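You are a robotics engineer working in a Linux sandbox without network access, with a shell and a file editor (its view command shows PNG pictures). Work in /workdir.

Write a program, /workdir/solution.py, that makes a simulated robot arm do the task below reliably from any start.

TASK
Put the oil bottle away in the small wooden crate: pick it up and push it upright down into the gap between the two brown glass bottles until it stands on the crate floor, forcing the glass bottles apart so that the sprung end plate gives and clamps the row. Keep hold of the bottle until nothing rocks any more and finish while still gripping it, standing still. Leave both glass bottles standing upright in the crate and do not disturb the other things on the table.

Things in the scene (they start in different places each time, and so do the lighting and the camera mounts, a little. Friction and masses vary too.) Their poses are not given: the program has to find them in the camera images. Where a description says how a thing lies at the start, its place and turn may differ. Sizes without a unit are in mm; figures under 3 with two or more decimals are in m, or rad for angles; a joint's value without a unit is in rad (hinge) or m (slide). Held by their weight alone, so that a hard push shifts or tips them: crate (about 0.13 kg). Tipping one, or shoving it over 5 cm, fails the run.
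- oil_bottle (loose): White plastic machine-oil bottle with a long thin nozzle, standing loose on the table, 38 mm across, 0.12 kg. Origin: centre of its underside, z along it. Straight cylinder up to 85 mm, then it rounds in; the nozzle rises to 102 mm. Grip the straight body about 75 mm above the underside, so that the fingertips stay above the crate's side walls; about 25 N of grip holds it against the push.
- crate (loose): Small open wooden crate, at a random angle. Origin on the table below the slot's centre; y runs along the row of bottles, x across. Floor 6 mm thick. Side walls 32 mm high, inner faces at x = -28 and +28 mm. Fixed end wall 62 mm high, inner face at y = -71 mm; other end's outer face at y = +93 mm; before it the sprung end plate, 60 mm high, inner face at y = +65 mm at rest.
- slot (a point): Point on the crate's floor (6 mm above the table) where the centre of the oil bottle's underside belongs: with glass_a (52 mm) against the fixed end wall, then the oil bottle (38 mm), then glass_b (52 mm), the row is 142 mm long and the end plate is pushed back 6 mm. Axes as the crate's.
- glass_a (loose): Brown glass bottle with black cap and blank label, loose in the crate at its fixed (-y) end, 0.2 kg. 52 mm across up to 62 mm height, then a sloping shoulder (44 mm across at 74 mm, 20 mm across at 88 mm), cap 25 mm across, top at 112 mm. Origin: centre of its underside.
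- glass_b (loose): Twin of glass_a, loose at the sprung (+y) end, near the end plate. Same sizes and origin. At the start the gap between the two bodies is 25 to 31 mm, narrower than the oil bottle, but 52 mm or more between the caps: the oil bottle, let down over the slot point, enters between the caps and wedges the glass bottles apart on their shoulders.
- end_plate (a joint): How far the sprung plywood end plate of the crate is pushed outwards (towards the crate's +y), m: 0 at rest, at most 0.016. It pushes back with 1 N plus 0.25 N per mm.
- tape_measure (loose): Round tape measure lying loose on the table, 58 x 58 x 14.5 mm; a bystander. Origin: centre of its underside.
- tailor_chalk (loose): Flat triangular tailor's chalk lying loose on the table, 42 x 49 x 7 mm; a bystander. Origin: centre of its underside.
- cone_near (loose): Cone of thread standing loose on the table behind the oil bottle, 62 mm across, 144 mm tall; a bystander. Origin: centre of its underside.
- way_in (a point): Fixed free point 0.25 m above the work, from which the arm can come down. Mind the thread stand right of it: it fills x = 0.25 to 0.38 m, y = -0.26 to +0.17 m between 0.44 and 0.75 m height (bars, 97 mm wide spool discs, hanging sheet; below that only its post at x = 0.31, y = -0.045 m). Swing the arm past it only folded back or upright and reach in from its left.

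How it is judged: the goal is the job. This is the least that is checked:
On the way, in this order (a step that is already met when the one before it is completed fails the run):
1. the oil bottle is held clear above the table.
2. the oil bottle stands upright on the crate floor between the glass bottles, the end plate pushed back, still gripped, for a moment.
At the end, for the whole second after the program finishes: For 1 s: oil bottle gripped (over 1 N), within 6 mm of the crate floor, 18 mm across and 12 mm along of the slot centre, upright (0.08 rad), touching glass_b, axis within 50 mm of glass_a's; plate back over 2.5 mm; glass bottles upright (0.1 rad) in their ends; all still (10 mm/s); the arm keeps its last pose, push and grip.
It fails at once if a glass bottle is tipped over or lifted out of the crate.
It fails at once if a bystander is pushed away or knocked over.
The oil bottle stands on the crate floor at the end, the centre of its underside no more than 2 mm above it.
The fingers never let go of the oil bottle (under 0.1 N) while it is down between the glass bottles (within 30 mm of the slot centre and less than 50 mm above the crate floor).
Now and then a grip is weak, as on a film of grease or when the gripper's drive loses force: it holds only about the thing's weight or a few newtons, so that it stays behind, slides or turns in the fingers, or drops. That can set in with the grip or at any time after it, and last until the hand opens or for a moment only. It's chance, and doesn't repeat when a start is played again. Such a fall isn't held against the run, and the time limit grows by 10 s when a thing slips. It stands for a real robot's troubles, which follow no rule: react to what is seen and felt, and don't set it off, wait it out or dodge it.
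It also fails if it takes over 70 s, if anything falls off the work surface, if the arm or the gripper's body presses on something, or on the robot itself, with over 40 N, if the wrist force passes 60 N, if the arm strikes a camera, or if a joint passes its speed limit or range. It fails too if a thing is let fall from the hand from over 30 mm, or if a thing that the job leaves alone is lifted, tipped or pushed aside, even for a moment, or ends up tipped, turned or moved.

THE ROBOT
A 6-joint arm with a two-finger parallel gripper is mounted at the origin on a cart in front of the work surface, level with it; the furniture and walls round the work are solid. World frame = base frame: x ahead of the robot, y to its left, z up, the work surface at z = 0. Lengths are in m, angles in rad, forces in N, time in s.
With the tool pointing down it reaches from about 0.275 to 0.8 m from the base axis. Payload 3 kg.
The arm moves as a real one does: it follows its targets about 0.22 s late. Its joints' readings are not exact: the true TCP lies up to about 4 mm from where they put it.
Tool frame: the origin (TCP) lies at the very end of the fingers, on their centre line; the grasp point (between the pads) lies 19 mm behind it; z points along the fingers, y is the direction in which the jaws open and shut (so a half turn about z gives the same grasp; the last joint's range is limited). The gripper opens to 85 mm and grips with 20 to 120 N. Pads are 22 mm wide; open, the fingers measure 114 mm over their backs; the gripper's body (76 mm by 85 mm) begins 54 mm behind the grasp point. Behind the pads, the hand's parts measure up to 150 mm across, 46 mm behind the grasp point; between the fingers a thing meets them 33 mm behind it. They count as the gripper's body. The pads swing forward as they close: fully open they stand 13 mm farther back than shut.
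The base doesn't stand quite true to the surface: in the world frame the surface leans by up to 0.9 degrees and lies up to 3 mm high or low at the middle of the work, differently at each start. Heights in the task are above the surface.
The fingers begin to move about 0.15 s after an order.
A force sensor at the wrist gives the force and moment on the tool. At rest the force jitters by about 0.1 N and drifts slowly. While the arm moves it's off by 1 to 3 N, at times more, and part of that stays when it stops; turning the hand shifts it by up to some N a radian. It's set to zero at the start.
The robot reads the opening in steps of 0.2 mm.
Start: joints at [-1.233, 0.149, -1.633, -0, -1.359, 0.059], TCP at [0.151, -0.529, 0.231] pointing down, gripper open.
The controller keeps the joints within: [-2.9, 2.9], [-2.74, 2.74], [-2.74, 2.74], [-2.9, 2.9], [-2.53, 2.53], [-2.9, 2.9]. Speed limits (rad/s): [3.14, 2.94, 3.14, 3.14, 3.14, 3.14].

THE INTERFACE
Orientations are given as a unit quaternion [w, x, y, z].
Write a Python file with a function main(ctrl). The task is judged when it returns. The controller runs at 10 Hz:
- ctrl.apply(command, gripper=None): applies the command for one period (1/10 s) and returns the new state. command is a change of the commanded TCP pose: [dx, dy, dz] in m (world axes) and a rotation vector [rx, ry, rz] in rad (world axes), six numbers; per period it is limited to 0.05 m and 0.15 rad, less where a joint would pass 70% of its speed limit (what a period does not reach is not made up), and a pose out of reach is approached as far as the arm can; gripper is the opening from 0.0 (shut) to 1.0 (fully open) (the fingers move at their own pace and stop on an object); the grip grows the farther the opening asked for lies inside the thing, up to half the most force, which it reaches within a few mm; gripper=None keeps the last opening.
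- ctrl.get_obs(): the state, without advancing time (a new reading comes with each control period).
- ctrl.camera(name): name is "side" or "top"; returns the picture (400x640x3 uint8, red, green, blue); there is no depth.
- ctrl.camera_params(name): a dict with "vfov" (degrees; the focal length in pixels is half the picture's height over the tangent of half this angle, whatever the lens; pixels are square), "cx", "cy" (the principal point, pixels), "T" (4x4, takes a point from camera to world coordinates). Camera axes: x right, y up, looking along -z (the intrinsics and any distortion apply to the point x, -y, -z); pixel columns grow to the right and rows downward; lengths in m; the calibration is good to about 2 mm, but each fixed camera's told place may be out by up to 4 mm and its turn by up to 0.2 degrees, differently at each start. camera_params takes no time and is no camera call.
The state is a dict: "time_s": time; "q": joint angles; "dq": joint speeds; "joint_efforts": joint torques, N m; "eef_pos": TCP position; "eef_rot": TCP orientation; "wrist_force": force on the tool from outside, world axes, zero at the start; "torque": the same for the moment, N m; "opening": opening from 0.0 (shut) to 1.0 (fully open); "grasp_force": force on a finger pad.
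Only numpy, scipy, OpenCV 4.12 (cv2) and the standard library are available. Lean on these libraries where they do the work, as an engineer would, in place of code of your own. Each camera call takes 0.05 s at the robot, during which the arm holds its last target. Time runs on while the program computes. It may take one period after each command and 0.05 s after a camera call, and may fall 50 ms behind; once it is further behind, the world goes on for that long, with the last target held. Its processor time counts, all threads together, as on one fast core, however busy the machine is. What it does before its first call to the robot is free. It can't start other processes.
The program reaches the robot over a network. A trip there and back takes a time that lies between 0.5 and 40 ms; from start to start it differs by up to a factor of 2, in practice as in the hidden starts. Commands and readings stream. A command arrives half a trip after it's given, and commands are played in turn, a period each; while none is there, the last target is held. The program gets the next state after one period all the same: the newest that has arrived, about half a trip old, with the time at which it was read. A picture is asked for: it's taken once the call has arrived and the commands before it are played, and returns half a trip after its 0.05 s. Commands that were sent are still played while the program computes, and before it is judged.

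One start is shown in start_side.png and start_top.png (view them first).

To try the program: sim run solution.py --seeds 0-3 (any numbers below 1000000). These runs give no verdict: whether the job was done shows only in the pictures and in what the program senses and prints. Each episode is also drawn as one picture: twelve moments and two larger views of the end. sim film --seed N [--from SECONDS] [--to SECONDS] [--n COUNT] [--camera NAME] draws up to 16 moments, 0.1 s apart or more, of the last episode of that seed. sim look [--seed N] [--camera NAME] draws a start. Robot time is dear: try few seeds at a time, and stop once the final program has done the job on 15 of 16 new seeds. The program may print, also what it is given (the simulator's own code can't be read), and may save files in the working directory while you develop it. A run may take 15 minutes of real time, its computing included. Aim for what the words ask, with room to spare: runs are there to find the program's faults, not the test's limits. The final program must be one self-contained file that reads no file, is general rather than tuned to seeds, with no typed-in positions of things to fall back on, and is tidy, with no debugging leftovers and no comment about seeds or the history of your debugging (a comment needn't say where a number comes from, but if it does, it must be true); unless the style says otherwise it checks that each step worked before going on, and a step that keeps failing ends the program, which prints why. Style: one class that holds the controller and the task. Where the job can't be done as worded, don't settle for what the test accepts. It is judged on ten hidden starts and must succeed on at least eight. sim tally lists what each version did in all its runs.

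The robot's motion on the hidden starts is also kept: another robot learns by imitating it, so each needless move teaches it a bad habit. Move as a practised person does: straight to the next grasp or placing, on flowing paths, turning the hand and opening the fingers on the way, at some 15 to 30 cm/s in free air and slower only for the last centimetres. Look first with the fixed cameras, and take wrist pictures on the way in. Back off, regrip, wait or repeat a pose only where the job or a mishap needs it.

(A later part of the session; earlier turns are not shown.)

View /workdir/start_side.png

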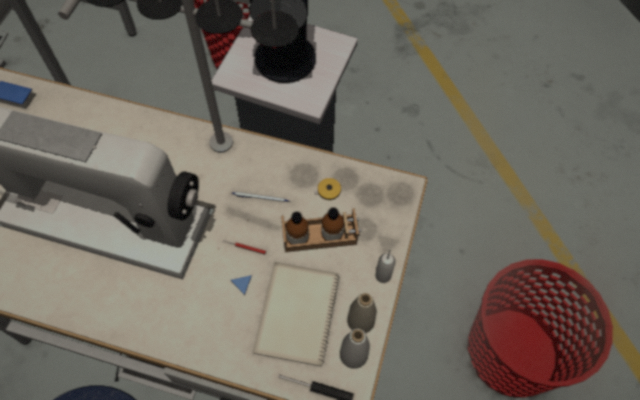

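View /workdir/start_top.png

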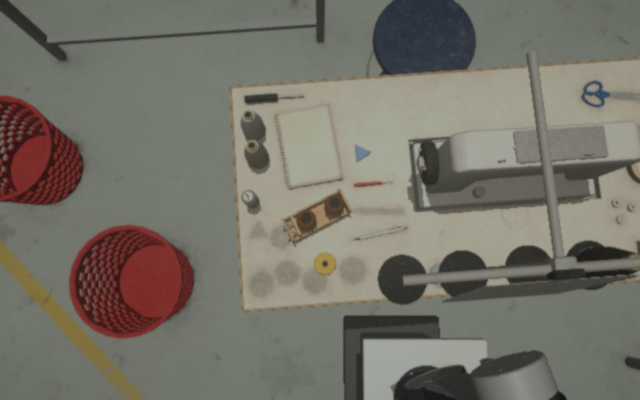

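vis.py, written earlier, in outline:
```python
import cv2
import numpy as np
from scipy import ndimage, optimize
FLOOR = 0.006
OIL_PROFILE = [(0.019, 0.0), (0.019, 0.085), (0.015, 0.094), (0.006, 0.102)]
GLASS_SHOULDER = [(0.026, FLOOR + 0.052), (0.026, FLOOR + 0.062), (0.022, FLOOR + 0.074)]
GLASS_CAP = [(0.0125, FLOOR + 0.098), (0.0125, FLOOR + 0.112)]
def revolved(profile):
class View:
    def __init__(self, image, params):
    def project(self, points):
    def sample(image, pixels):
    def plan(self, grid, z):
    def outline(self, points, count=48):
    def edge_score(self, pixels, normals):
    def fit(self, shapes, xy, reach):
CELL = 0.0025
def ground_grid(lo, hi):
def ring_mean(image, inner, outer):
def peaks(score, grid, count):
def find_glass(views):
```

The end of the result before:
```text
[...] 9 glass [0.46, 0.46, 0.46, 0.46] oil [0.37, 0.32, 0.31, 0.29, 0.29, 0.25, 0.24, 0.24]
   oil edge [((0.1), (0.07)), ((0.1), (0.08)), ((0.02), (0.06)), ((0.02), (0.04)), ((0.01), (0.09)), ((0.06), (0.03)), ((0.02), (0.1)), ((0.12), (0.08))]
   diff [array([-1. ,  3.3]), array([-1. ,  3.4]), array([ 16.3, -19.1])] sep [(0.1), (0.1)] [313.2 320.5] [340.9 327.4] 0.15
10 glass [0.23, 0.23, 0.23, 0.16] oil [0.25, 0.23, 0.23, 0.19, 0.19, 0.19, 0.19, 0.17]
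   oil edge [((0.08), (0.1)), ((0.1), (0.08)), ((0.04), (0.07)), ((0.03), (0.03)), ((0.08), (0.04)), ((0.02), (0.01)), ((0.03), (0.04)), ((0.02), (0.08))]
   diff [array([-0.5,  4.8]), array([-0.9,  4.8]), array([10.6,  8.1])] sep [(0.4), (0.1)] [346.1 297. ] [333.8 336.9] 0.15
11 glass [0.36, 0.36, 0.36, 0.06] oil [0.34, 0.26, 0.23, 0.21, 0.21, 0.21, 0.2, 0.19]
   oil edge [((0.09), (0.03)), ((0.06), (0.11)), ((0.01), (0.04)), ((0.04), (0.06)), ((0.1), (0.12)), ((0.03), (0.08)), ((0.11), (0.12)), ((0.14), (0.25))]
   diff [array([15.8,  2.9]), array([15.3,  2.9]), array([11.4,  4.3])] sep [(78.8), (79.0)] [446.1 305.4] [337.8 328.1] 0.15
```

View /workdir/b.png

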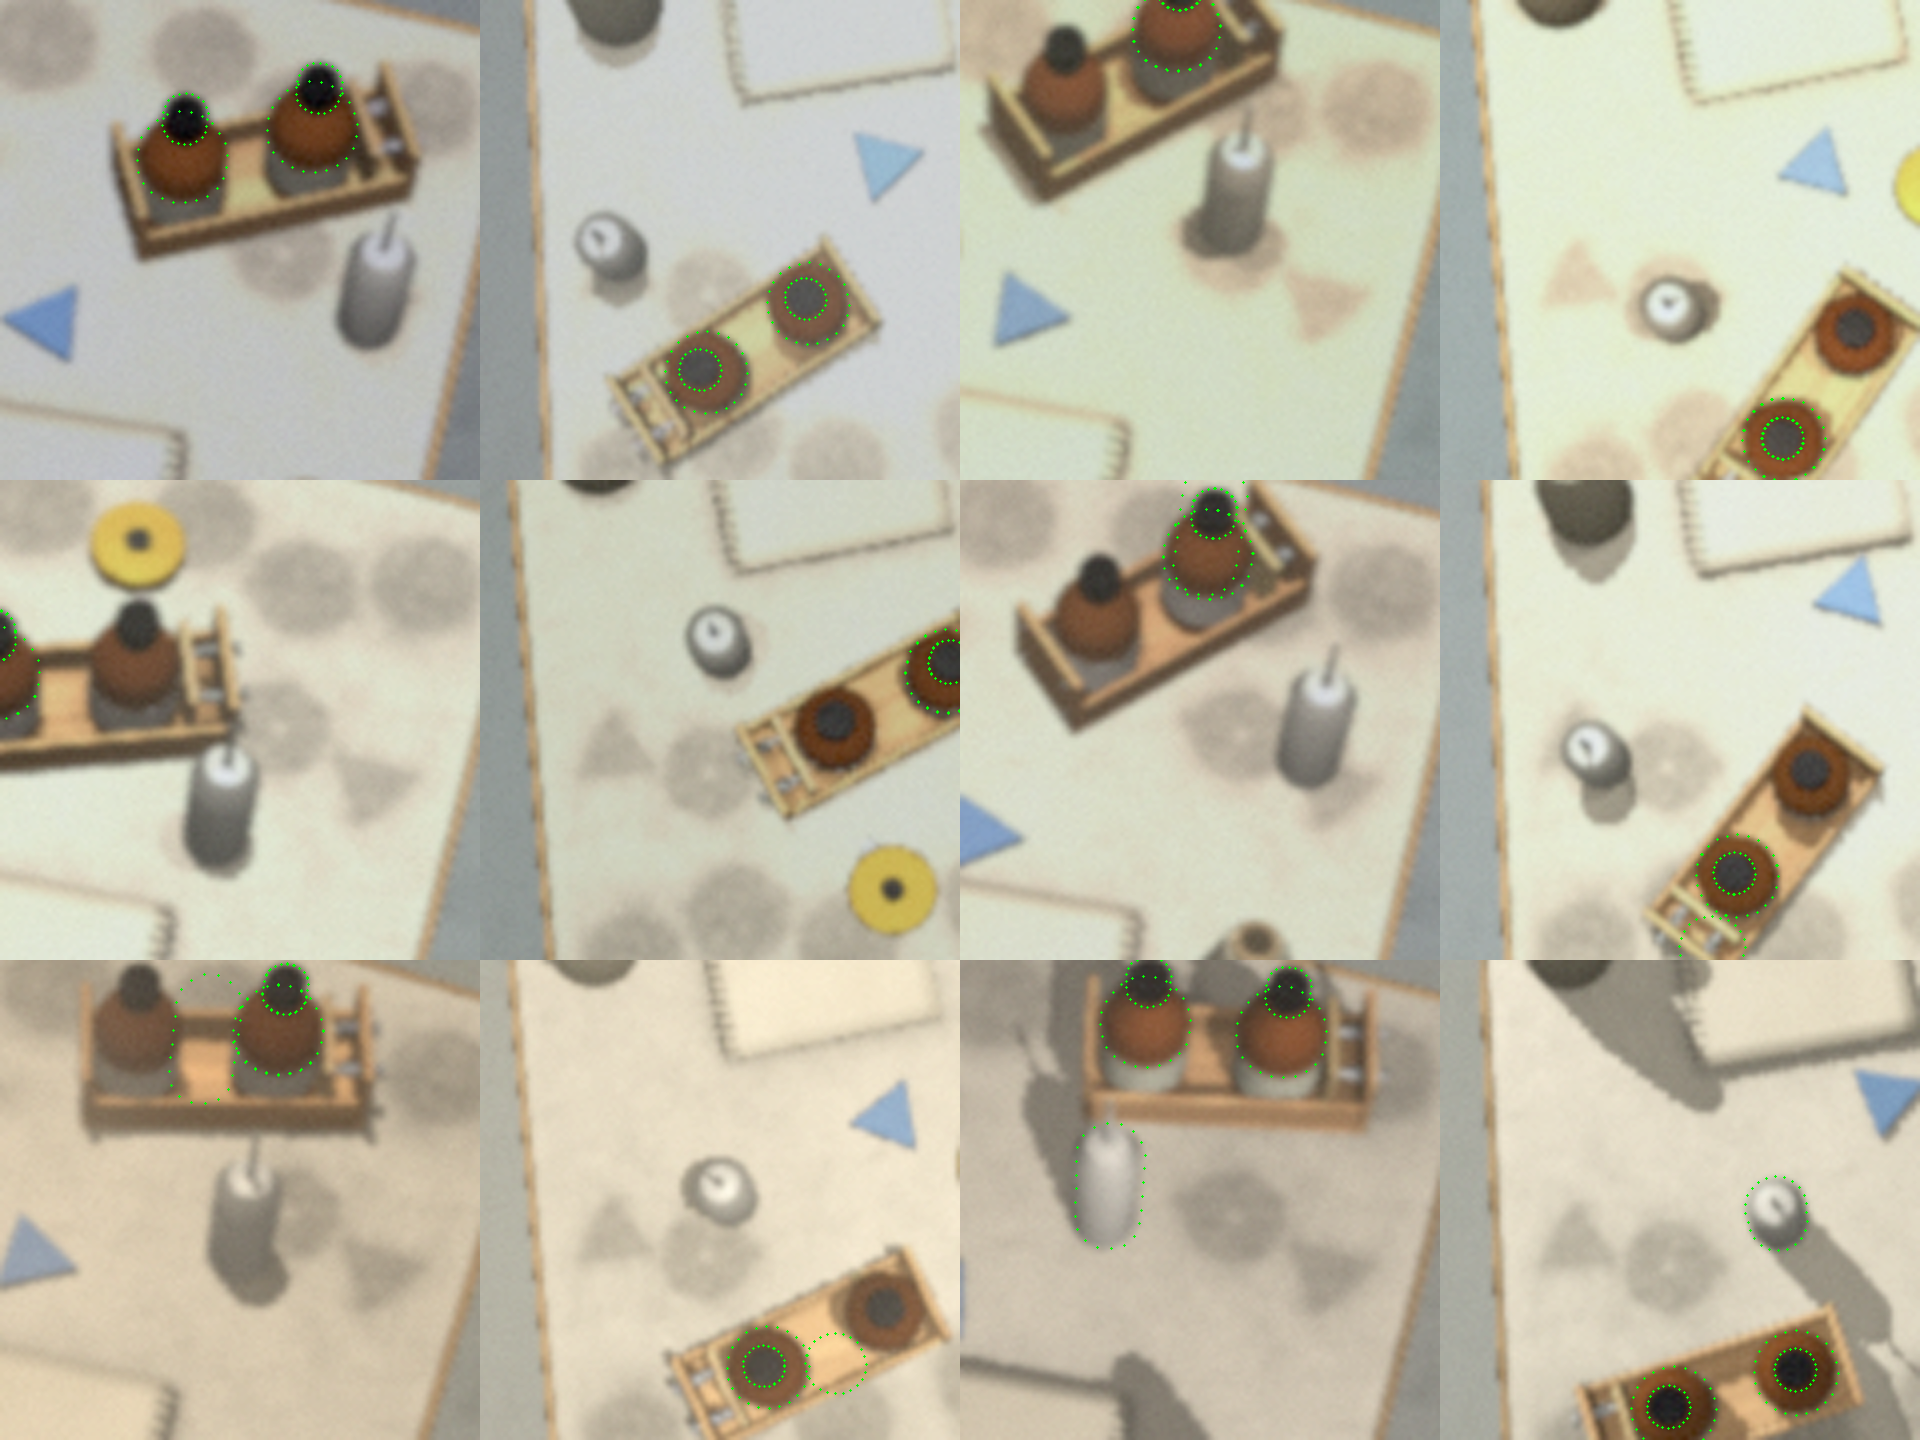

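```bash
cd /workdir; cat > vis.py <<'E'
import cv2
import numpy as np
from scipy import ndimage

cv2.setNumThreads(1)
FLOOR = 0.006
CELL = 0.003


def revolved(*profile):
    a = np.linspace(0, 2 * np.pi, 36, endpoint=False)
    return np.vstack([np.c_[r * np.cos(a), r * np.sin(a), np.full_like(a, z)] for r, z in profile])


def box(xs, ys, zs):
    return np.array([[x, y, z] for x in xs for y in ys for z in zs])


OIL = [revolved((0.019, 0.0), (0.019, 0.085), (0.014, 0.094), (0.005, 0.102))]
GLASS = [revolved((0.026, 0.058), (0.026, 0.068), (0.022, 0.080)), revolved((0.0125, 0.104), (0.0125, 0.118))]
CONE = [revolved((0.031, 0.008), (0.031, 0.02), (0.020, 0.125), (0.012, 0.144))]


def turned(points, yaw):
    c, s = np.cos(yaw), np.sin(yaw)
    return points @ np.array([[c, s, 0], [-s, c, 0], [0, 0, 1]])


def ground_grid(centre, half, step=CELL):
    steps = np.arange(-round(half / step), round(half / step) + 1) * step
    return np.stack(np.meshgrid(centre[0] + steps, centre[1] + steps, [0.0], indexing="ij"), -1)[:, :, 0]


def ring_mean(image, inner, outer):
    n = int(outer / CELL) + 1
    r = np.hypot(*np.mgrid[-n:n + 1, -n:n + 1]) * CELL
    kernel = ((r >= inner) & (r <= outer)).astype(np.float32)
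    return cv2.filter2D(image, -1, kernel / kernel.sum())


def peaks(points, scores, count, apart):
    found, scores = [], scores.copy()
    for _ in range(count):
        found.append(points[scores.argmax()])
        scores[np.linalg.norm(points - found[-1], axis=1) < apart] = -np.inf
    return found


class View:
    """One picture with its calibration."""

    def __init__(self, image, params, shift=0.0):
        self.T = np.asarray(params["T"])
        self.shift = np.zeros(3) + shift
        self.focal = image.shape[0] / 2 / np.tan(np.radians(params["vfov"]) / 2)
        self.centre = np.array([params["cx"], params["cy"]])
        self.log = np.log(cv2.GaussianBlur(image.astype(np.float32), (0, 0), 0.6) + 12)
        gx, gy = (cv2.Sobel(self.log, cv2.CV_32F, dx, 1 - dx, scale=0.125) for dx in (1, 0))
        mean = np.full((1, 3), 1 / 3, np.float32)
        self.tensor = np.dstack([cv2.transform(g, mean) for g in (gx * gx, gx * gy, gy * gy)])

    def project(self, points):
        c = (points + self.shift - self.T[:3, 3]) @ self.T[:3, :3]
        return self.centre + self.focal * c[..., :2] * [1, -1] / -c[..., 2:]

    @staticmethod
    def sample(image, pixels):
        return cv2.remap(image, pixels.astype(np.float32), None, cv2.INTER_LINEAR, borderMode=cv2.BORDER_REPLICATE)

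    def colours(self, points):
        return self.sample(self.log, self.project(points))

    def outline(self, points, count=40):
        hull = cv2.convexHull(self.project(points).astype(np.float32))[:, 0].astype(float)
        hull = np.vstack([hull, hull[:1]])
        s = np.r_[0, np.cumsum(np.linalg.norm(np.diff(hull, axis=0), axis=1))]
        t = np.linspace(0, s[-1], count, endpoint=False)
        pixels = np.c_[np.interp(t, s, hull[:, 0]), np.interp(t, s, hull[:, 1])]
        tangent = np.roll(pixels, -1, 0) - np.roll(pixels, 1, 0)
        normals = tangent[:, ::-1] * [1, -1]
        return pixels, normals / np.linalg.norm(normals, axis=1, keepdims=True)

    def match(self, parts, places):
        origin, total = places.mean(0), 0
        for part in parts:
            pixels, normals = self.outline(part + origin)
            middle = part.mean(0)
            moved = self.project(middle + places) - self.project(middle + origin)
            xx, xy, yy = cv2.split(self.sample(self.tensor, pixels.astype(np.float32) + moved[:, None].astype(np.float32)))
            nx, ny = normals.T.astype(np.float32)
            across = np.sqrt(np.abs(xx * (nx * nx) + xy * (2 * nx * ny) + yy * (ny * ny)))
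            along = np.sqrt(np.abs(xx + yy - across * across))
            total = total + ((across - along) / (across + along + EDGE)).mean(1)
        return total / len(parts)

    def fit(self, parts, place, reach):
        for half in (reach, 0.002):
            places = ground_grid(place, half, half / 7).reshape(-1, 3)
            scores = self.match(parts, places)
            place = places[scores.argmax()]
        return place, scores.max()

EDGE=0.04

def find_glass(views):
    grid = ground_grid((0.45, 0.3), 0.35)
    score = 1
    for view in views:
        body, cap = view.colours(grid + [0, 0, 0.078]), view.colours(grid + [0, 0, 0.115])
        brown = ring_mean(body[..., 0] - body[..., 2], 0.014, 0.023) - ring_mean(cap[..., 0] - cap[..., 2], 0, 0.010)
        dark = np.median(body[..., 1]) - ring_mean(body[..., 1], 0, 0.023)
        score = score * ndimage.gaussian_filter(np.clip(brown, 0, None) * np.clip(dark, 0, None), 1.5)
    return peaks(grid.reshape(-1, 3), score.ravel(), 2, 0.05)


def search(views, parts, centre, half, count):
    tiles = [ground_grid(c, 0.039).reshape(-1, 3) for c in ground_grid(centre, half, 0.081).reshape(-1, 3)]
    scores = np.concatenate([sum(view.match(parts, tile) for view in views) for tile in tiles])
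    out=[]
    for p in peaks(np.vstack(tiles), scores, count, 0.03):
        f=[v.fit(parts,p,.005) for v in views]
        out.append(([a[0] for a in f],[a[1] for a in f]))
    return sorted(out,key=lambda a:-sum(a[1]))

CRATE=[box((-.034,.034),(-.077,.093),(0,.032)), box((-.034,.034),(-.077,-.071),(.032,.062)), box((-.034,.034),(.087,.093),(.032,.062)),box((-.027,.027),(.065,.070),(.05,.06))]
E
cat > tv.py <<'E'
from vis import *
import pickle,time
np.set_printoptions(precision=2,suppress=True,linewidth=200)
tiles=[]
for i in range(12):
    d=pickle.load(open(f'data/tmp{i}','rb'));t=time.time()
    V=[View(d[c][0],d[c+'_p']) for c in('side','top')]
    G=find_glass(V)
    gf=np.array([[v.fit(GLASS,g,.012)[0] for g in G] for v in V])
    mid=gf.mean((0,1))
    for v,g in zip(V,gf):v.shift=g.mean(0)-mid
    g=gf.mean(0)
    O=search(V,OIL,mid,.25,4);oil=np.mean(O[0][0],0)
    C=search(V,CONE,oil,.16,3)
    res=[]
    for sg in(1,-1):
        u=(g[1]-g[0])*sg;y0=np.arctan2(u[1],u[0])-np.pi/2
        best=(-9,)
        for y in y0+np.arange(-4,5)*.015:
            pl=ground_grid(mid+.003*u/np.linalg.norm(u),.005,.001).reshape(-1,3)
            s=sum(v.match([turned(p,y) for p in CRATE],pl) for v in V)
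            if s.max()>best[0]:best=(s.max(),y,pl[s.argmax()],y-y0)
        res.append(best)
    res.sort(key=lambda a:-a[0]);cr=res[0]
    print(i,'shift',V[0].shift[:2]*2e3,'sep %.1f'%(1e3*np.linalg.norm(g[0]-g[1])),'oil',oil*1e3,(O[0][0][0]-O[0][0][1])[:2]*1e3,np.array([o[1] for o in O[:3]]).ravel(),'%.2f'%(time.time()-t))
    print('    cone',np.array([o[1] for o in C]).ravel(),np.array([np.linalg.norm(o[0][0]-oil) for o in C])*1e3,'crate',cr[2][:2]*1e3,np.array([cr[0],res[1][0],cr[1],cr[3]]),turned(g-cr[2],-cr[1])[:,:2].ravel()*1e3,turned(oil-cr[2],-cr[1])[:2]*1e3)
    r=[]
    for k,c in enumerate(('side','top')):
        v=V[k];u0=(v.project(np.array([.46,.36,.05]))-80).astype(int)
        im=cv2.resize(d[c][0][u0[1]:u0[1]+160,u0[0]:u0[0]+160],None,fx=3,fy=3,interpolation=cv2.INTER_CUBIC);im=cv2.convertScaleAbs(im,alpha=1.4)
        for sh,f in((OIL,oil),(CONE,C[0][0][k]),([turned(p,cr[1]) for p in CRATE],cr[2])):
            for s in sh:
                for p in v.outline(s+f,24)[0]:cv2.circle(im,tuple(((p-u0+.5)*3).astype(int)),1,(0,255,0),-1)
        r.append(im)
    tiles.append(np.hstack(r))
cv2.imwrite('a.png',np.vstack([np.hstack(tiles[k:k+2]) for k in(0,2,4)])[...,::-1])
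cv2.imwrite('b.png',np.vstack([np.hstack(tiles[k:k+2]) for k in(6,8,10)])[...,::-1])
E
python3 tv.py
```

View /workdir/a.png

```text
0 shift [-4.43  3.43] sep 80.0 oil [491.93 315.57   0.  ] [-2.57  0.  ] [0.41 0.43 0.26 0.5  0.25 0.46] 0.22
    cone [0.6  0.54 0.26 0.53 0.24 0.48] [163.44 129.96 136.12] crate [353.24 303.41] [ 0.71  0.49  0.31 -0.02] [  1.35  36.38   2.55 -43.62] [135.66 -31.28]
1 shift [5.29 4.29] sep 78.7 oil [470.36 436.07   0.  ] [-0.86 -1.71] [0.48 0.54 0.28 0.56 0.23 0.56] 0.21
    cone [0.48 0.59 0.32 0.51 0.25 0.48] [151.21 189.46 185.59] crate [341.32 296.99] [0.77 0.48 0.76 0.02] [  0.47  39.15  -0.71 -39.5 ] [189.33  12.05]
2 shift [ 4.29 -5.29] sep 79.0 oil [496.57 448.5    0.  ] [-1.   -0.57] [0.43 0.5  0.28 0.53 0.3  0.51] 0.20
    cone [0.59 0.59 0.51 0.53 0.26 0.55] [ 90.73 202.17 174.61] crate [433.46 282.7 ] [0.79 0.58 1.07 0.01] [ -0.64 -42.5    0.55  36.5 ] [175.73  24.32]
3 shift [5.29 3.57] sep 79.1 oil [539.   417.07   0.  ] [-5.57 -1.14] [0.51 0.53 0.25 0.51 0.25 0.49] 0.20
    cone [0.49 0.57 0.5  0.51 0.29 0.49] [ 92.57 166.1  203.5 ] crate [365.23 327.42] [ 0.7   0.54  0.37 -0.02] [  1.31  35.84   2.5  -43.29] [194.47  20.38]
4 shift [ 3.86 -3.29] sep 80.9 oil [538.36 436.93   0.  ] [-3.14  0.71] [0.54 0.62 0.24 0.51 0.24 0.49] 0.21
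    cone [0.57 0.55 0.45 0.61 0.34 0.53] [159.14  83.64 212.77] crate [397.18 300.82] [0.82 0.54 0.35 0.  ] [  3.25 -40.4    3.25  40.54] [179.39  79.21]
5 shift [ 2.43 -0.14] sep 82.2 oil [482.86 381.57   0.  ] [-5.   -1.14] [0.52 0.64 0.3  0.49 0.24 0.5 ] 0.21
    cone [0.64 0.62 0.37 0.49 0.27 0.46] [127.   158.39 171.77] crate [340.68 306.  ] [ 0.79  0.47  0.52 -0.02] [ -1.44 -41.73  -2.67  40.46] [160.92  -5.6 ]
6 shift [2.29 6.14] sep 79.1 oil [438.5  435.71   0.  ] [-3.14 -2.43] [0.53 0.52 0.26 0.44 0.26 0.41] 0.21
    cone [0.65 0.56 0.3  0.43 0.24 0.47] [171.11 130.27 104.22] crate [380.05 339.23] [ 0.75  0.5   0.6  -0.02] [  1.41  37.62   2.6  -41.46] [102.89  46.26]
7 shift [ 0.43 -4.57] sep 80.3 oil [399.   366.36   0.  ] [-3.29 -0.43] [0.44 0.47 0.23 0.52 0.26 0.49] 0.21
    cone [0.34 0.52 0.26 0.48 0.25 0.43] [111.68 191.68  12.55] crate [347.76 273.44] [ 0.72  0.49  0.93 -0.03] [  0.08  40.52   2.49 -39.71] [105.05  14.88]
8 shift [-1.86 -0.86] sep 79.0 oil [490.21 364.36   0.  ] [-3.14  1.  ] [0.56 0.65 0.26 0.55 0.24 0.51] 0.21
    cone [0.48 0.62 0.26 0.55 0.29 0.51] [155.58 188.56 144.89] crate [451.74 255.55] [0.7  0.44 0.47 0.02] [ -0.62 -40.27   0.57  38.75] [83.88 79.27]
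9 shift [-2.86  0.71] sep 78.1 oil [416.07 417.79   0.  ] [-3.57  0.  ] [0.47 0.49 0.27 0.5  0.25 0.47] 0.21
    cone [0.64 0.59 0.27 0.45 0.25 0.43] [177.23 117.05 140.61] crate [370.14 303.54] [ 0.75  0.56  0.92 -0.03] [  0.32  35.85   2.66 -42.22] [118.65  32.93]
10 shift [-2.14  2.43] sep 82.5 oil [447.93 362.     0.  ] [-2.43 -1.43] [0.32 0.5  0.24 0.44 0.18 0.47] 0.21
    cone [0.4  0.54 0.33 0.43 0.18 0.52] [197.17 120.53 182.58] crate [352.19 298.45] [ 0.69  0.41  0.41 -0.02] [ -2.01  39.95  -0.77 -42.52] [113.13  20.13]
11 shift [12.86 -0.14] sep 78.9 oil [440.29 303.07   0.  ] [-4.    1.14] [0.36 0.48 0.25 0.55 0.26 0.51] 0.20
    cone [0.43 0.58 0.28 0.4  0.23 0.44] [229.5  131.48  88.19] crate [329.14 329.37] [0.71 0.55 0.34 0.04] [ -1.91 -42.39   1.64  36.4 ] [ 96.3  -61.41]
```

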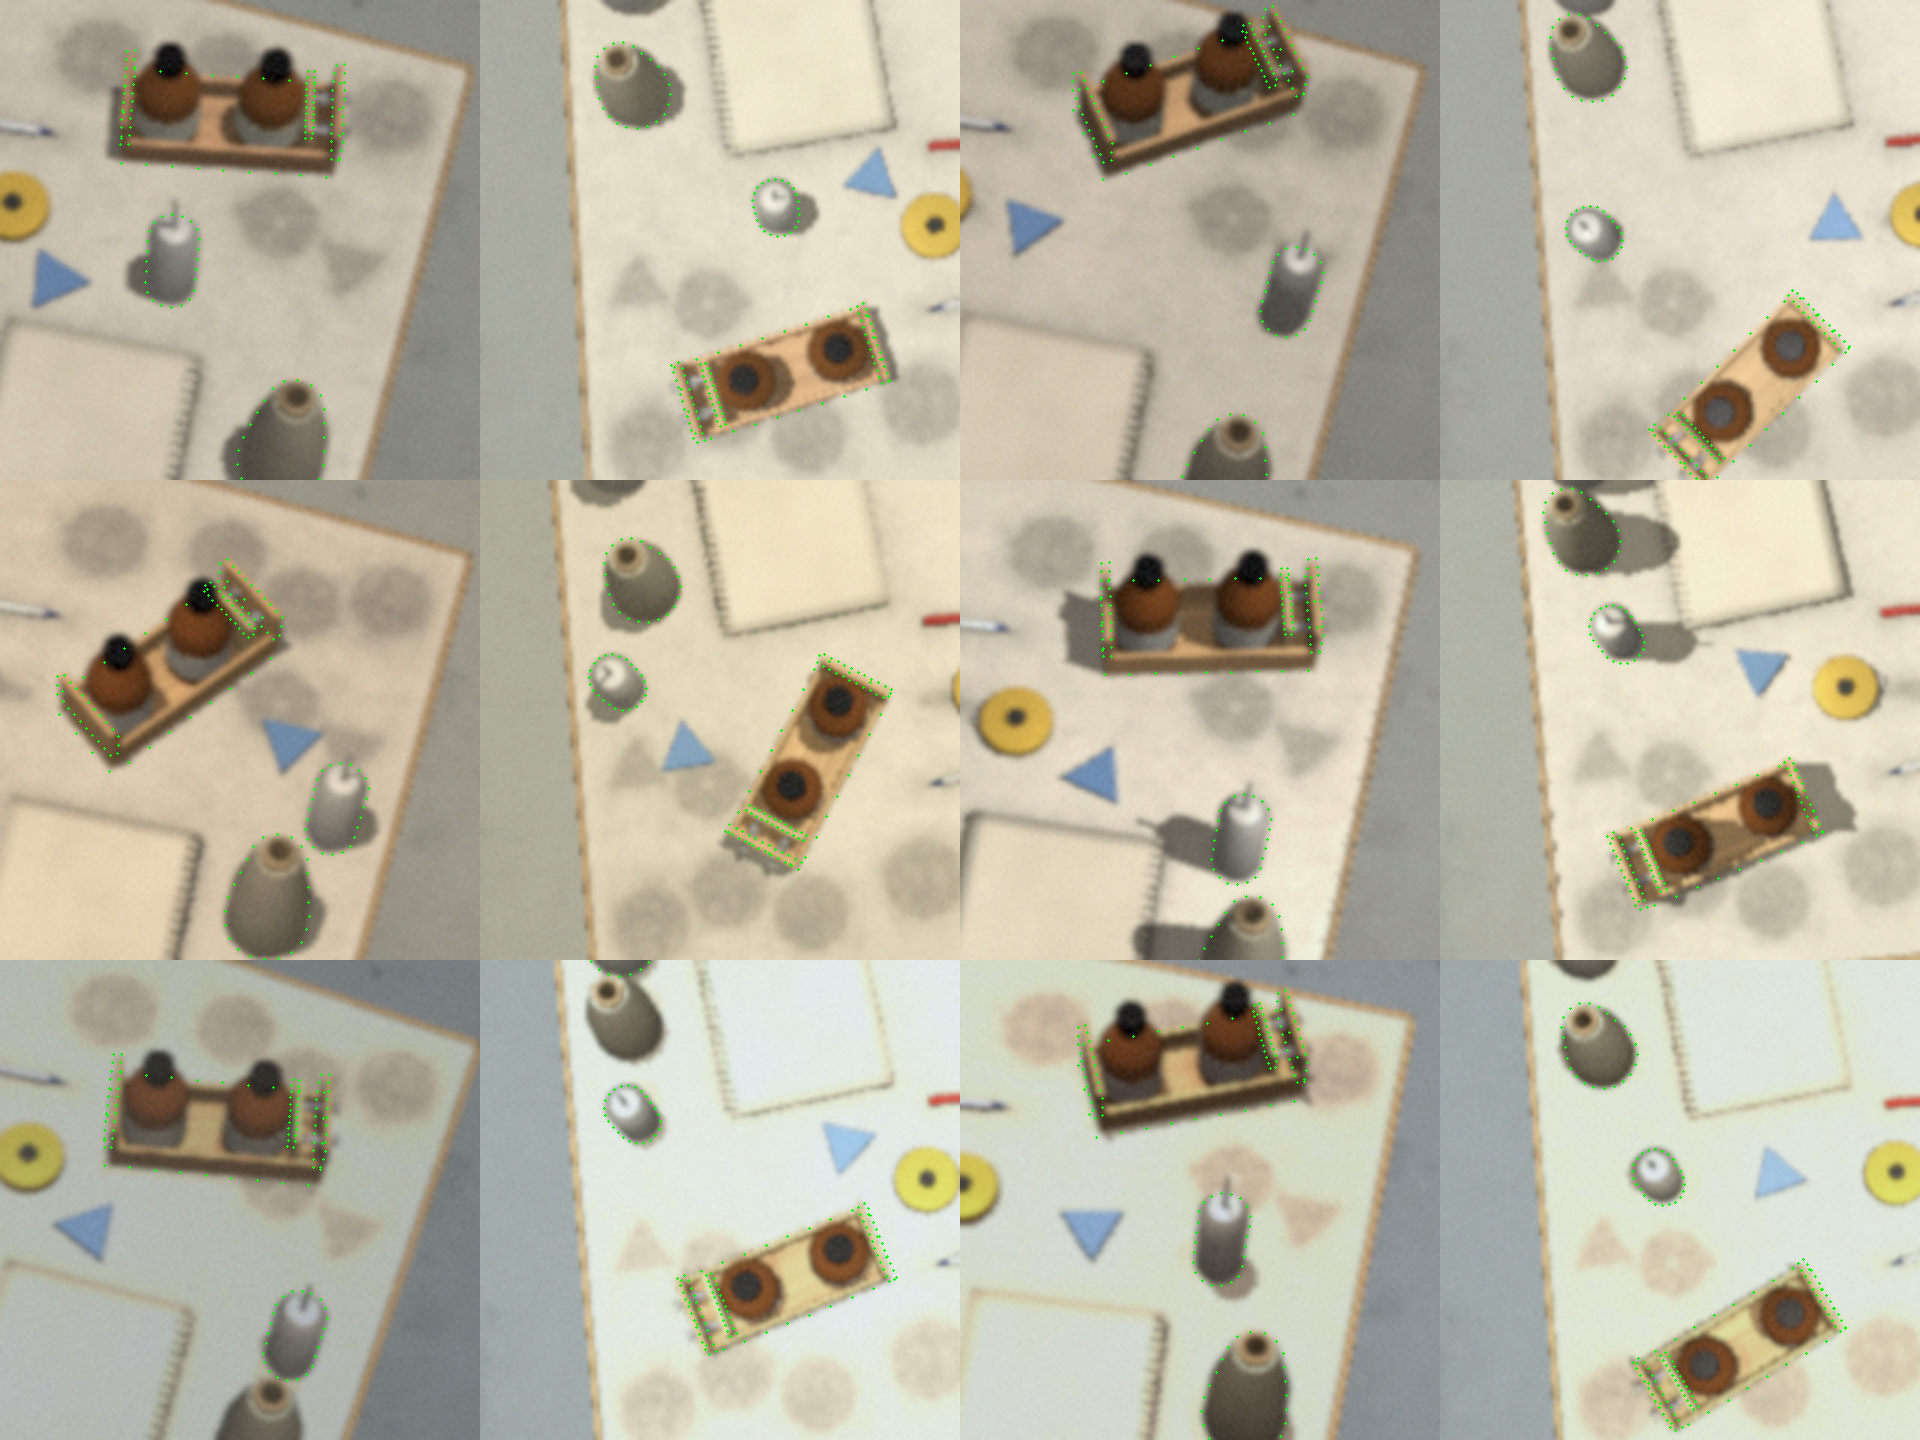

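```bash
cd /workdir; cat > shape.py <<'E'
from vis import *
import pickle
from scipy.optimize import minimize
np.set_printoptions(precision=2,suppress=True,linewidth=200)
D=[]
for i in range(12):
    d=pickle.load(open(f'data/tmp{i}','rb'))
    V=[View(np.mean(d[c],0),d[c+'_p']) for c in('side','top')]
    G=find_glass(V);gf=np.array([[v.fit(GLASS,g,.012)[0] for g in G] for v in V]);mid=gf.mean((0,1))
    for v,g in zip(V,gf):v.shift=g.mean(0)-mid
    D.append((V,gf.mean(0),np.mean(search(V,OIL,mid,.25,4)[0][0],0)))
def ev(parts,k):
    r=[[v.fit(parts,p,.004) for v in V] for V,g,o in D for p in ([o] if k else g)]
    df=np.array([a[0]-b[0] for a,b in r])[:,:2]*1e3
    return np.mean([[a[1],b[1]] for a,b in r],0),df.mean(0),df.std(0)
for r in(17,18,19,20):
  for zs in(75,80,85,90):
    print('oil',r,zs,ev([revolved((r/1e3,0),(r/1e3,zs/1e3),(.012,zs/1e3+.009))],1))
for z0 in(46,50,54,58,62): print('sh',z0,ev([revolved((.026,z0/1e3),(.026,.068),(.022,.08))],0))
for z0 in(98,102,106,110): print('cap',z0,ev([revolved((.0125,z0/1e3),(.0125,.118))],0))
E
python3 shape.py
cat > t2.py <<'E'
import numpy as np, pickle,sys
from scipy.interpolate import CubicSpline
from scipy.spatial.transform import Rotation as R
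E
cat vis.py >> t2.py; cat >> t2.py <<'E'
def main(ctrl):
    o=ctrl.get_obs();cur=o['eef_pos'].copy();L=[];I=[]
    def snap():
        I.append((ctrl.get_obs(),{n:(ctrl.camera(n),ctrl.camera_params(n)) for n in('side','top')}))
    def path(W,v,dyaw=0,g=None):
        nonlocal cur
        W=np.array([cur]+W);s=np.r_[0,np.cumsum(np.linalg.norm(np.diff(W,axis=0),axis=1))]
        cs=CubicSpline(s,W,bc_type='natural');n=int(s[-1]/v*15)+1
        u0=0
        for k in range(1,n+1):
            t=k/n;u=t*t*(3-2*t);p=cs(u*s[-1])
            L.append(ctrl.apply(np.r_[p-cur,0,0,dyaw*(u-u0)],g));cur=p;u0=u
        for k in range(5):L.append(ctrl.apply(np.zeros(6)))
        print(cur,L[-1]['eef_pos'],L[-1]['q'].round(2),L[-1]['wrist_force'].round(1))
    def down(z,step,lim):
        f0=L[-1]['wrist_force']
        while cur[2]>z:
            cur[2]-=step;o=ctrl.apply([0,0,-step,0,0,0]);L.append(o);f=o['wrist_force']-f0
            print('%.1f %.1f'%(cur[2]*1e3,o['eef_pos'][2]*1e3),turned(f,-yaw).round(1),round(o['grasp_force'],1),round(o['opening']*85,1))
            if f[2]>lim:return False
        return True
    snap()
    V=[View(*I[0][1][c]) for c in('side','top')]
    G=find_glass(V);gf=np.array([[v.fit(GLASS,g,.012)[0] for g in G] for v in V]);mid=gf.mean((0,1))
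    for v,g in zip(V,gf):v.shift=g.mean(0)-mid
    g=gf.mean(0);oil=np.mean(search(V,OIL,mid,.25,4)[0][0],0)
    u=g[1]-g[0];u*=np.sign(u[1])/np.linalg.norm(u);yaw=np.arctan2(u[1],u[0])-np.pi/2
    y=R.from_quat(o['eef_rot'],scalar_first=True).as_matrix()[:,1]
    path([[.14,-.25,.38],[.145,0,.43],[.16,.2,.40],[.27,.36,.33],oil+[0,0,.15]],.25,yaw-np.arctan2(-y[1],-y[0]));snap()
    if down(.06,.003,4):
        for k in range(4):L.append(ctrl.apply(np.zeros(6)))
        snap()
        for k in range(10):
            o=ctrl.apply(np.zeros(6),.3);L.append(o);print(o['wrist_force'].round(2),o['grasp_force'],o['opening']*85)
        snap();z=cur[2]
        path([oil+[0,0,.19]],.15);snap()
        path([mid+.002*u+[0,0,.19]],.15);snap()
        path([mid+.002*u+[0,0,z+.095]],.1);snap()
        down(z,.002,22)
        for k in range(6):
            o=ctrl.apply(np.zeros(6));L.append(o);print(o['eef_pos'],o['wrist_force'].round(2),o['grasp_force'],o['opening']*85)
        snap()
    pickle.dump((L,I),open('/workdir/t2.pkl','wb'))
E
sim run t2.py --seeds 0
```

```text
oil 17 75 (array([0.4 , 0.46], dtype=float32), array([-2.71, -0.57]), array([2.42, 2.1 ]))
oil 17 80 (array([0.41, 0.46], dtype=float32), array([-2.74, -0.38]), array([2.28, 2.39]))
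oil 17 85 (array([0.43, 0.47], dtype=float32), array([-2.24, -0.6 ]), array([2.51, 2.85]))
oil 17 90 (array([0.43, 0.47], dtype=float32), array([-1.4 , -0.45]), array([1.72, 2.51]))
oil 18 75 (array([0.42, 0.49], dtype=float32), array([-4.  , -1.24]), array([2.82, 1.87]))
oil 18 80 (array([0.45, 0.5 ], dtype=float32), array([-4.14, -0.48]), array([2.61, 1.41]))
oil 18 85 (array([0.46, 0.51], dtype=float32), array([-3.14, -0.52]), array([1.53, 1.95]))
oil 18 90 (array([0.46, 0.51], dtype=float32), array([-1.9 , -0.31]), array([1.53, 2.13]))
oil 19 75 (array([0.45, 0.52], dtype=float32), array([-5.48, -1.29]), array([2.33, 1.34]))
oil 19 80 (array([0.46, 0.53], dtype=float32), array([-4.4 , -0.86]), array([1.49, 1.26]))
oil 19 85 (array([0.47, 0.53], dtype=float32), array([-3.21, -0.6 ]), array([1.36, 1.13]))
oil 19 90 (array([0.46, 0.53], dtype=float32), array([-1.83, -0.4 ]), array([1.82, 1.31]))
oil 20 75 (array([0.46, 0.54], dtype=float32), array([-5.88, -1.57]), array([1.26, 1.36]))
oil 20 80 (array([0.47, 0.55], dtype=float32), array([-4.55, -1.26]), array([1.62, 1.06]))
oil 20 85 (array([0.46, 0.54], dtype=float32), array([-3.12, -0.76]), array([1.68, 1.1 ]))
oil 20 90 (array([0.44, 0.54], dtype=float32), array([-1.83, -0.12]), array([1.42, 0.98]))
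sh 46 (array([0.42, 0.61], dtype=float32), array([-4.74, -1.4 ]), array([2.79, 1.49]))
sh 50 (array([0.43, 0.61], dtype=float32), array([-4.79, -1.52]), array([1.21, 0.97]))
sh 54 (array([0.44, 0.61], dtype=float32), array([-2.75, -0.88]), array([1.69, 1.13]))
sh 58 (array([0.45, 0.61], dtype=float32), array([-0.69, -0.27]), array([1.37, 0.92]))
sh 62 (array([0.45, 0.61], dtype=float32), array([1.43, 0.37]), array([1.41, 1.04]))
cap 98 (array([0.53, 0.58], dtype=float32), array([-1.4 , -0.26]), array([0.53, 0.54]))
cap 102 (array([0.55, 0.58], dtype=float32), array([-0.19,  0.04]), array([0.54, 0.54]))
cap 106 (array([0.55, 0.58], dtype=float32), array([1.  , 0.49]), array([0.52, 0.53]))
cap 110 (array([0.53, 0.58], dtype=float32), array([2.36, 0.9 ]), array([0.65, 0.46]))
seed 0: stopped at 23.62 s: the force at the wrist passed 60 N (23.62 s, 0.14 s of it while the program computed)
  peaks (forces smoothed over 0.04 s; joint_speed as a share of its limit): {'wrist_N': 60.56, 'joint_speed': 0.52}
  printed:
    [0.49192857 0.31557143 0.15      ] [0.49188469 0.31543694 0.1506349 ] [ 0.63  0.3  -1.63  0.   -1.22  1.87] [-0.3  0.   0.3]
    147.0 150.6 [-0. -0. -0.] 0.0 85.0
    144.0 150.2 [-0.1  0.1 -0.2] 0.0 85.0
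    141.0 149.1 [-0.4 -0.1 -0.3] 0.0 85.0
    138.0 147.6 [-0.3 -0.2  0.1] 0.0 85.0
    135.0 145.3 [ 0.6 -0.1  0.4] 0.0 85.0
    132.0 141.2 [ 0.2  0.1 -0.5] 0.0 85.0
    129.0 137.3 [ 0.6  0.  -0.3] 0.0 85.0
    126.0 133.9 [-0.   0.3  0.4] 0.0 85.0
    123.0 130.8 [ 0.4 -0.1 -0.8] 0.0 85.0
    120.0 127.6 [ 0.6 -0.9  0.1] 0.0 85.0
    117.0 124.5 [ 0.1 -0.1 -0.2] 0.0 85.0
    114.0 121.5 [0.3 0.1 0.2] 0.0 85.0
    111.0 118.5 [ 0.1  0.3 -0.4] 0.0 85.0
    108.0 115.5 [ 0.2  0.5 -0.4] 0.0 85.0
    105.0 112.5 [ 0.6  0.4 -0.6] 0.0 85.0
    102.0 109.4 [-0.3  0.6  0.1] 0.0 85.0
    99.0 106.5 [ 0.  -0.2 -0.4] 0.0 85.0
    96.0 103.4 [ 0.2  0.7 -0.1] 0.0 85.0
    93.0 100.4 [ 0.5 -0.4  0.1] 0.0 85.0
    90.0 97.4 [ 0.2 -0.9 -0.1] 0.0 85.0
    87.0 94.5 [ 0.2 -0.5  0.1] 0.0 85.0
    84.0 91.4 [-0.1 -0.3 -0.5] 0.0 85.0
    81.0 88.5 [ 0.3 -0.4 -0.5] 0.0 85.0
    78.0 85.4 [ 0.3 -0.4 -0.1] 0.0 85.0
    75.0 82.4 [-0.5  0.1 -0. ] 0.0 85.0
    72.0 79.4 [ 0.1  0.3 -0.3] 0.0 85.0
    69.0 76.5 [-0.   0.2 -0.4] 0.0 85.0
    66.0 73.4 [ 0.  -0.4 -0.9] 0.0 85.0
    63.0 70.5 [ 0.1 -0.4 -0.7] 0.0 85.0
    60.0 67.4 [-0.  -0.3  0.7] 0.0 85.0
    [-0.05  0.1  -0.05] 0.0 84.97611241217798
    [ 0.06  0.18 -0.2 ] 0.0 82.66697892271664
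    [-0.01  0.24  0.09] 0.0 69.50491803278689
    [-0.08  0.22 -0.06] 0.0 55.188290398126455
    [-0.38 -0.1   0.66] 0.44324094895273447 39.94800936768149
    [-1.23 -0.37 13.12] 59.091257880209014 36.02248243559719
    [-1.28 -0.55 13.22] 59.093005440663546 36.02248243559719
    [-1.2  -0.56 13.35] 59.09331608098 36.02248243559719
    [-1.28 -0.47 13.18] 59.0939753735438 36.02248243559719
    [-1.17 -0.48 13.17] 59.09365404979326 36.02248243559719
    [0.49192857 0.31557143 0.19      ] [0.49187343 0.31528009 0.19010639] [ 0.63  0.26 -1.58  0.   -1.29  1.87] [-0.2  0.1 -1.3]
    [0.35556792 0.3024641  0.19      ] [0.35589769 0.30228978 0.19048414] [ 0.77 -0.04 -1.91  0.   -1.27  2.02] [-0.2  0.1 -1.5]
    [0.35556792 0.3024641  0.155     ] [0.35569429 0.30233115 0.15591061] [ 0.77 -0.01 -1.96  0.   -1.19  2.02] [-0.1  0.  -1. ]
    153.0 155.6 [ 0.   0.  -0.2] 60.0 36.0
    151.0 155.1 [ 0.2 -0.2 -0.1] 60.0 36.0
    149.0 153.8 [-0.1 -0.2 -0.3] 60.0 36.0
    147.0 151.9 [-0.3 -0.2  0.1] 60.0 36.0
    145.0 150.0 [-0.1  0.4  0.2] 60.0 36.0
    143.0 148.1 [-0.1 -0.1 -0.6] 60.0 36.0
    141.0 146.1 [ 0.1  0.2 -0.5] 60.0 36.0
    139.0 144.1 [ 0.1 -0.2 -0.3] 60.0 36.0
    137.0 142.2 [ 0.2 -0.6  1. ] 60.1 36.0
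    135.0 140.3 [-0.4 -2.   2.6] 60.3 36.0
    133.0 138.2 [-0.3 -2.2  0.9] 60.1 36.0
    131.0 136.1 [-0.1 -2.2  1.2] 60.1 36.0
    129.0 134.1 [-0.  -2.3  1. ] 60.1 36.0
    127.0 132.1 [-0.  -2.7  1.4] 60.1 36.0
    125.0 130.2 [-0.5 -2.3  1.6] 60.1 36.0
    123.0 128.2 [ 0.1 -2.7  1.6] 60.1 36.0
    121.0 126.2 [ 0.  -2.8  1.8] 60.2 36.0
    119.0 124.2 [-0.1 -2.4  0.5] 60.0 36.0
    117.0 122.0 [ 0.2 -2.3 -0.1] 60.0 36.0
    115.0 120.0 [-0.2 -2.1 -0.1] 60.0 36.0
    113.0 118.1 [-0.5 -2.5  0.5] 60.0 36.0
    111.0 116.1 [-0.6 -2.1 -0.2] 60.0 36.0
    109.0 114.1 [-0.2 -1.8  0.5] 60.0 36.0
    107.0 112.1 [ 0.2 -2.   0.6] 60.0 36.0
    105.0 110.1 [ 0.4 -2.6  0.7] 60.0 36.0
    103.0 108.1 [-0.1 -2.2  0.4] 60.0 36.0
    101.0 106.1 [ 0.3 -2.   0.4] 60.0 36.0
    99.0 104.1 [-0.3 -1.8  0.3] 60.0 36.0
    97.0 102.2 [ 0.2 -2.   0.3] 60.0 36.0
    95.0 100.2 [-0.  -1.9  0.6] 60.0 36.0
    93.0 98.2 [ 0.6 -2.1  0.3] 60.0 36.0
    91.0 96.2 [ 0.2 -1.8  1.1] 60.0 36.0
    89.0 94.1 [-0.2 -1.8  0.5] 60.0 36.0
    87.0 92.1 [-0.2 -2.3  0.5] 60.0 36.0
    85.0 90.1 [-0.  -2.   0.4] 60.0 36.0
    83.0 88.1 [ 0.2 -1.9  0.4] 60.0 36.0
    81.0 86.2 [ 0.2 -1.9  0.5] 60.0 36.0
    79.0 84.1 [ 0.  -1.9  0.4] 60.0 36.0
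    77.0 82.1 [-0.6 -2.3  0.4] 60.0 36.0
    75.0 80.1 [-0.3 -2.3  0.6] 60.0 36.0
    73.0 78.1 [ 0.4 -1.6  0.3] 60.0 36.0
    71.0 76.2 [-0.1 -1.7  0.9] 60.0 36.0
    69.0 74.1 [-0.5 -2.   0.4] 60.0 36.0
    67.0 72.1 [-0.2 -2.   0.8] 60.0 36.0
    65.0 70.2 [-0.5 -1.6  0.5] 60.0 36.0
    63.0 68.1 [-0.  -1.9  0.4] 60.0 36.0
    61.0 66.5 [-5.6 -2.6 26.6] 62.7 36.0
    [0.35572151 0.30224013 0.06629455] [-9.08 -5.06 48.13] 65.0755097765466 36.02248243559719
seed 0 drawn, picture: /workdir/pics/film_15_0.png
1 run
```

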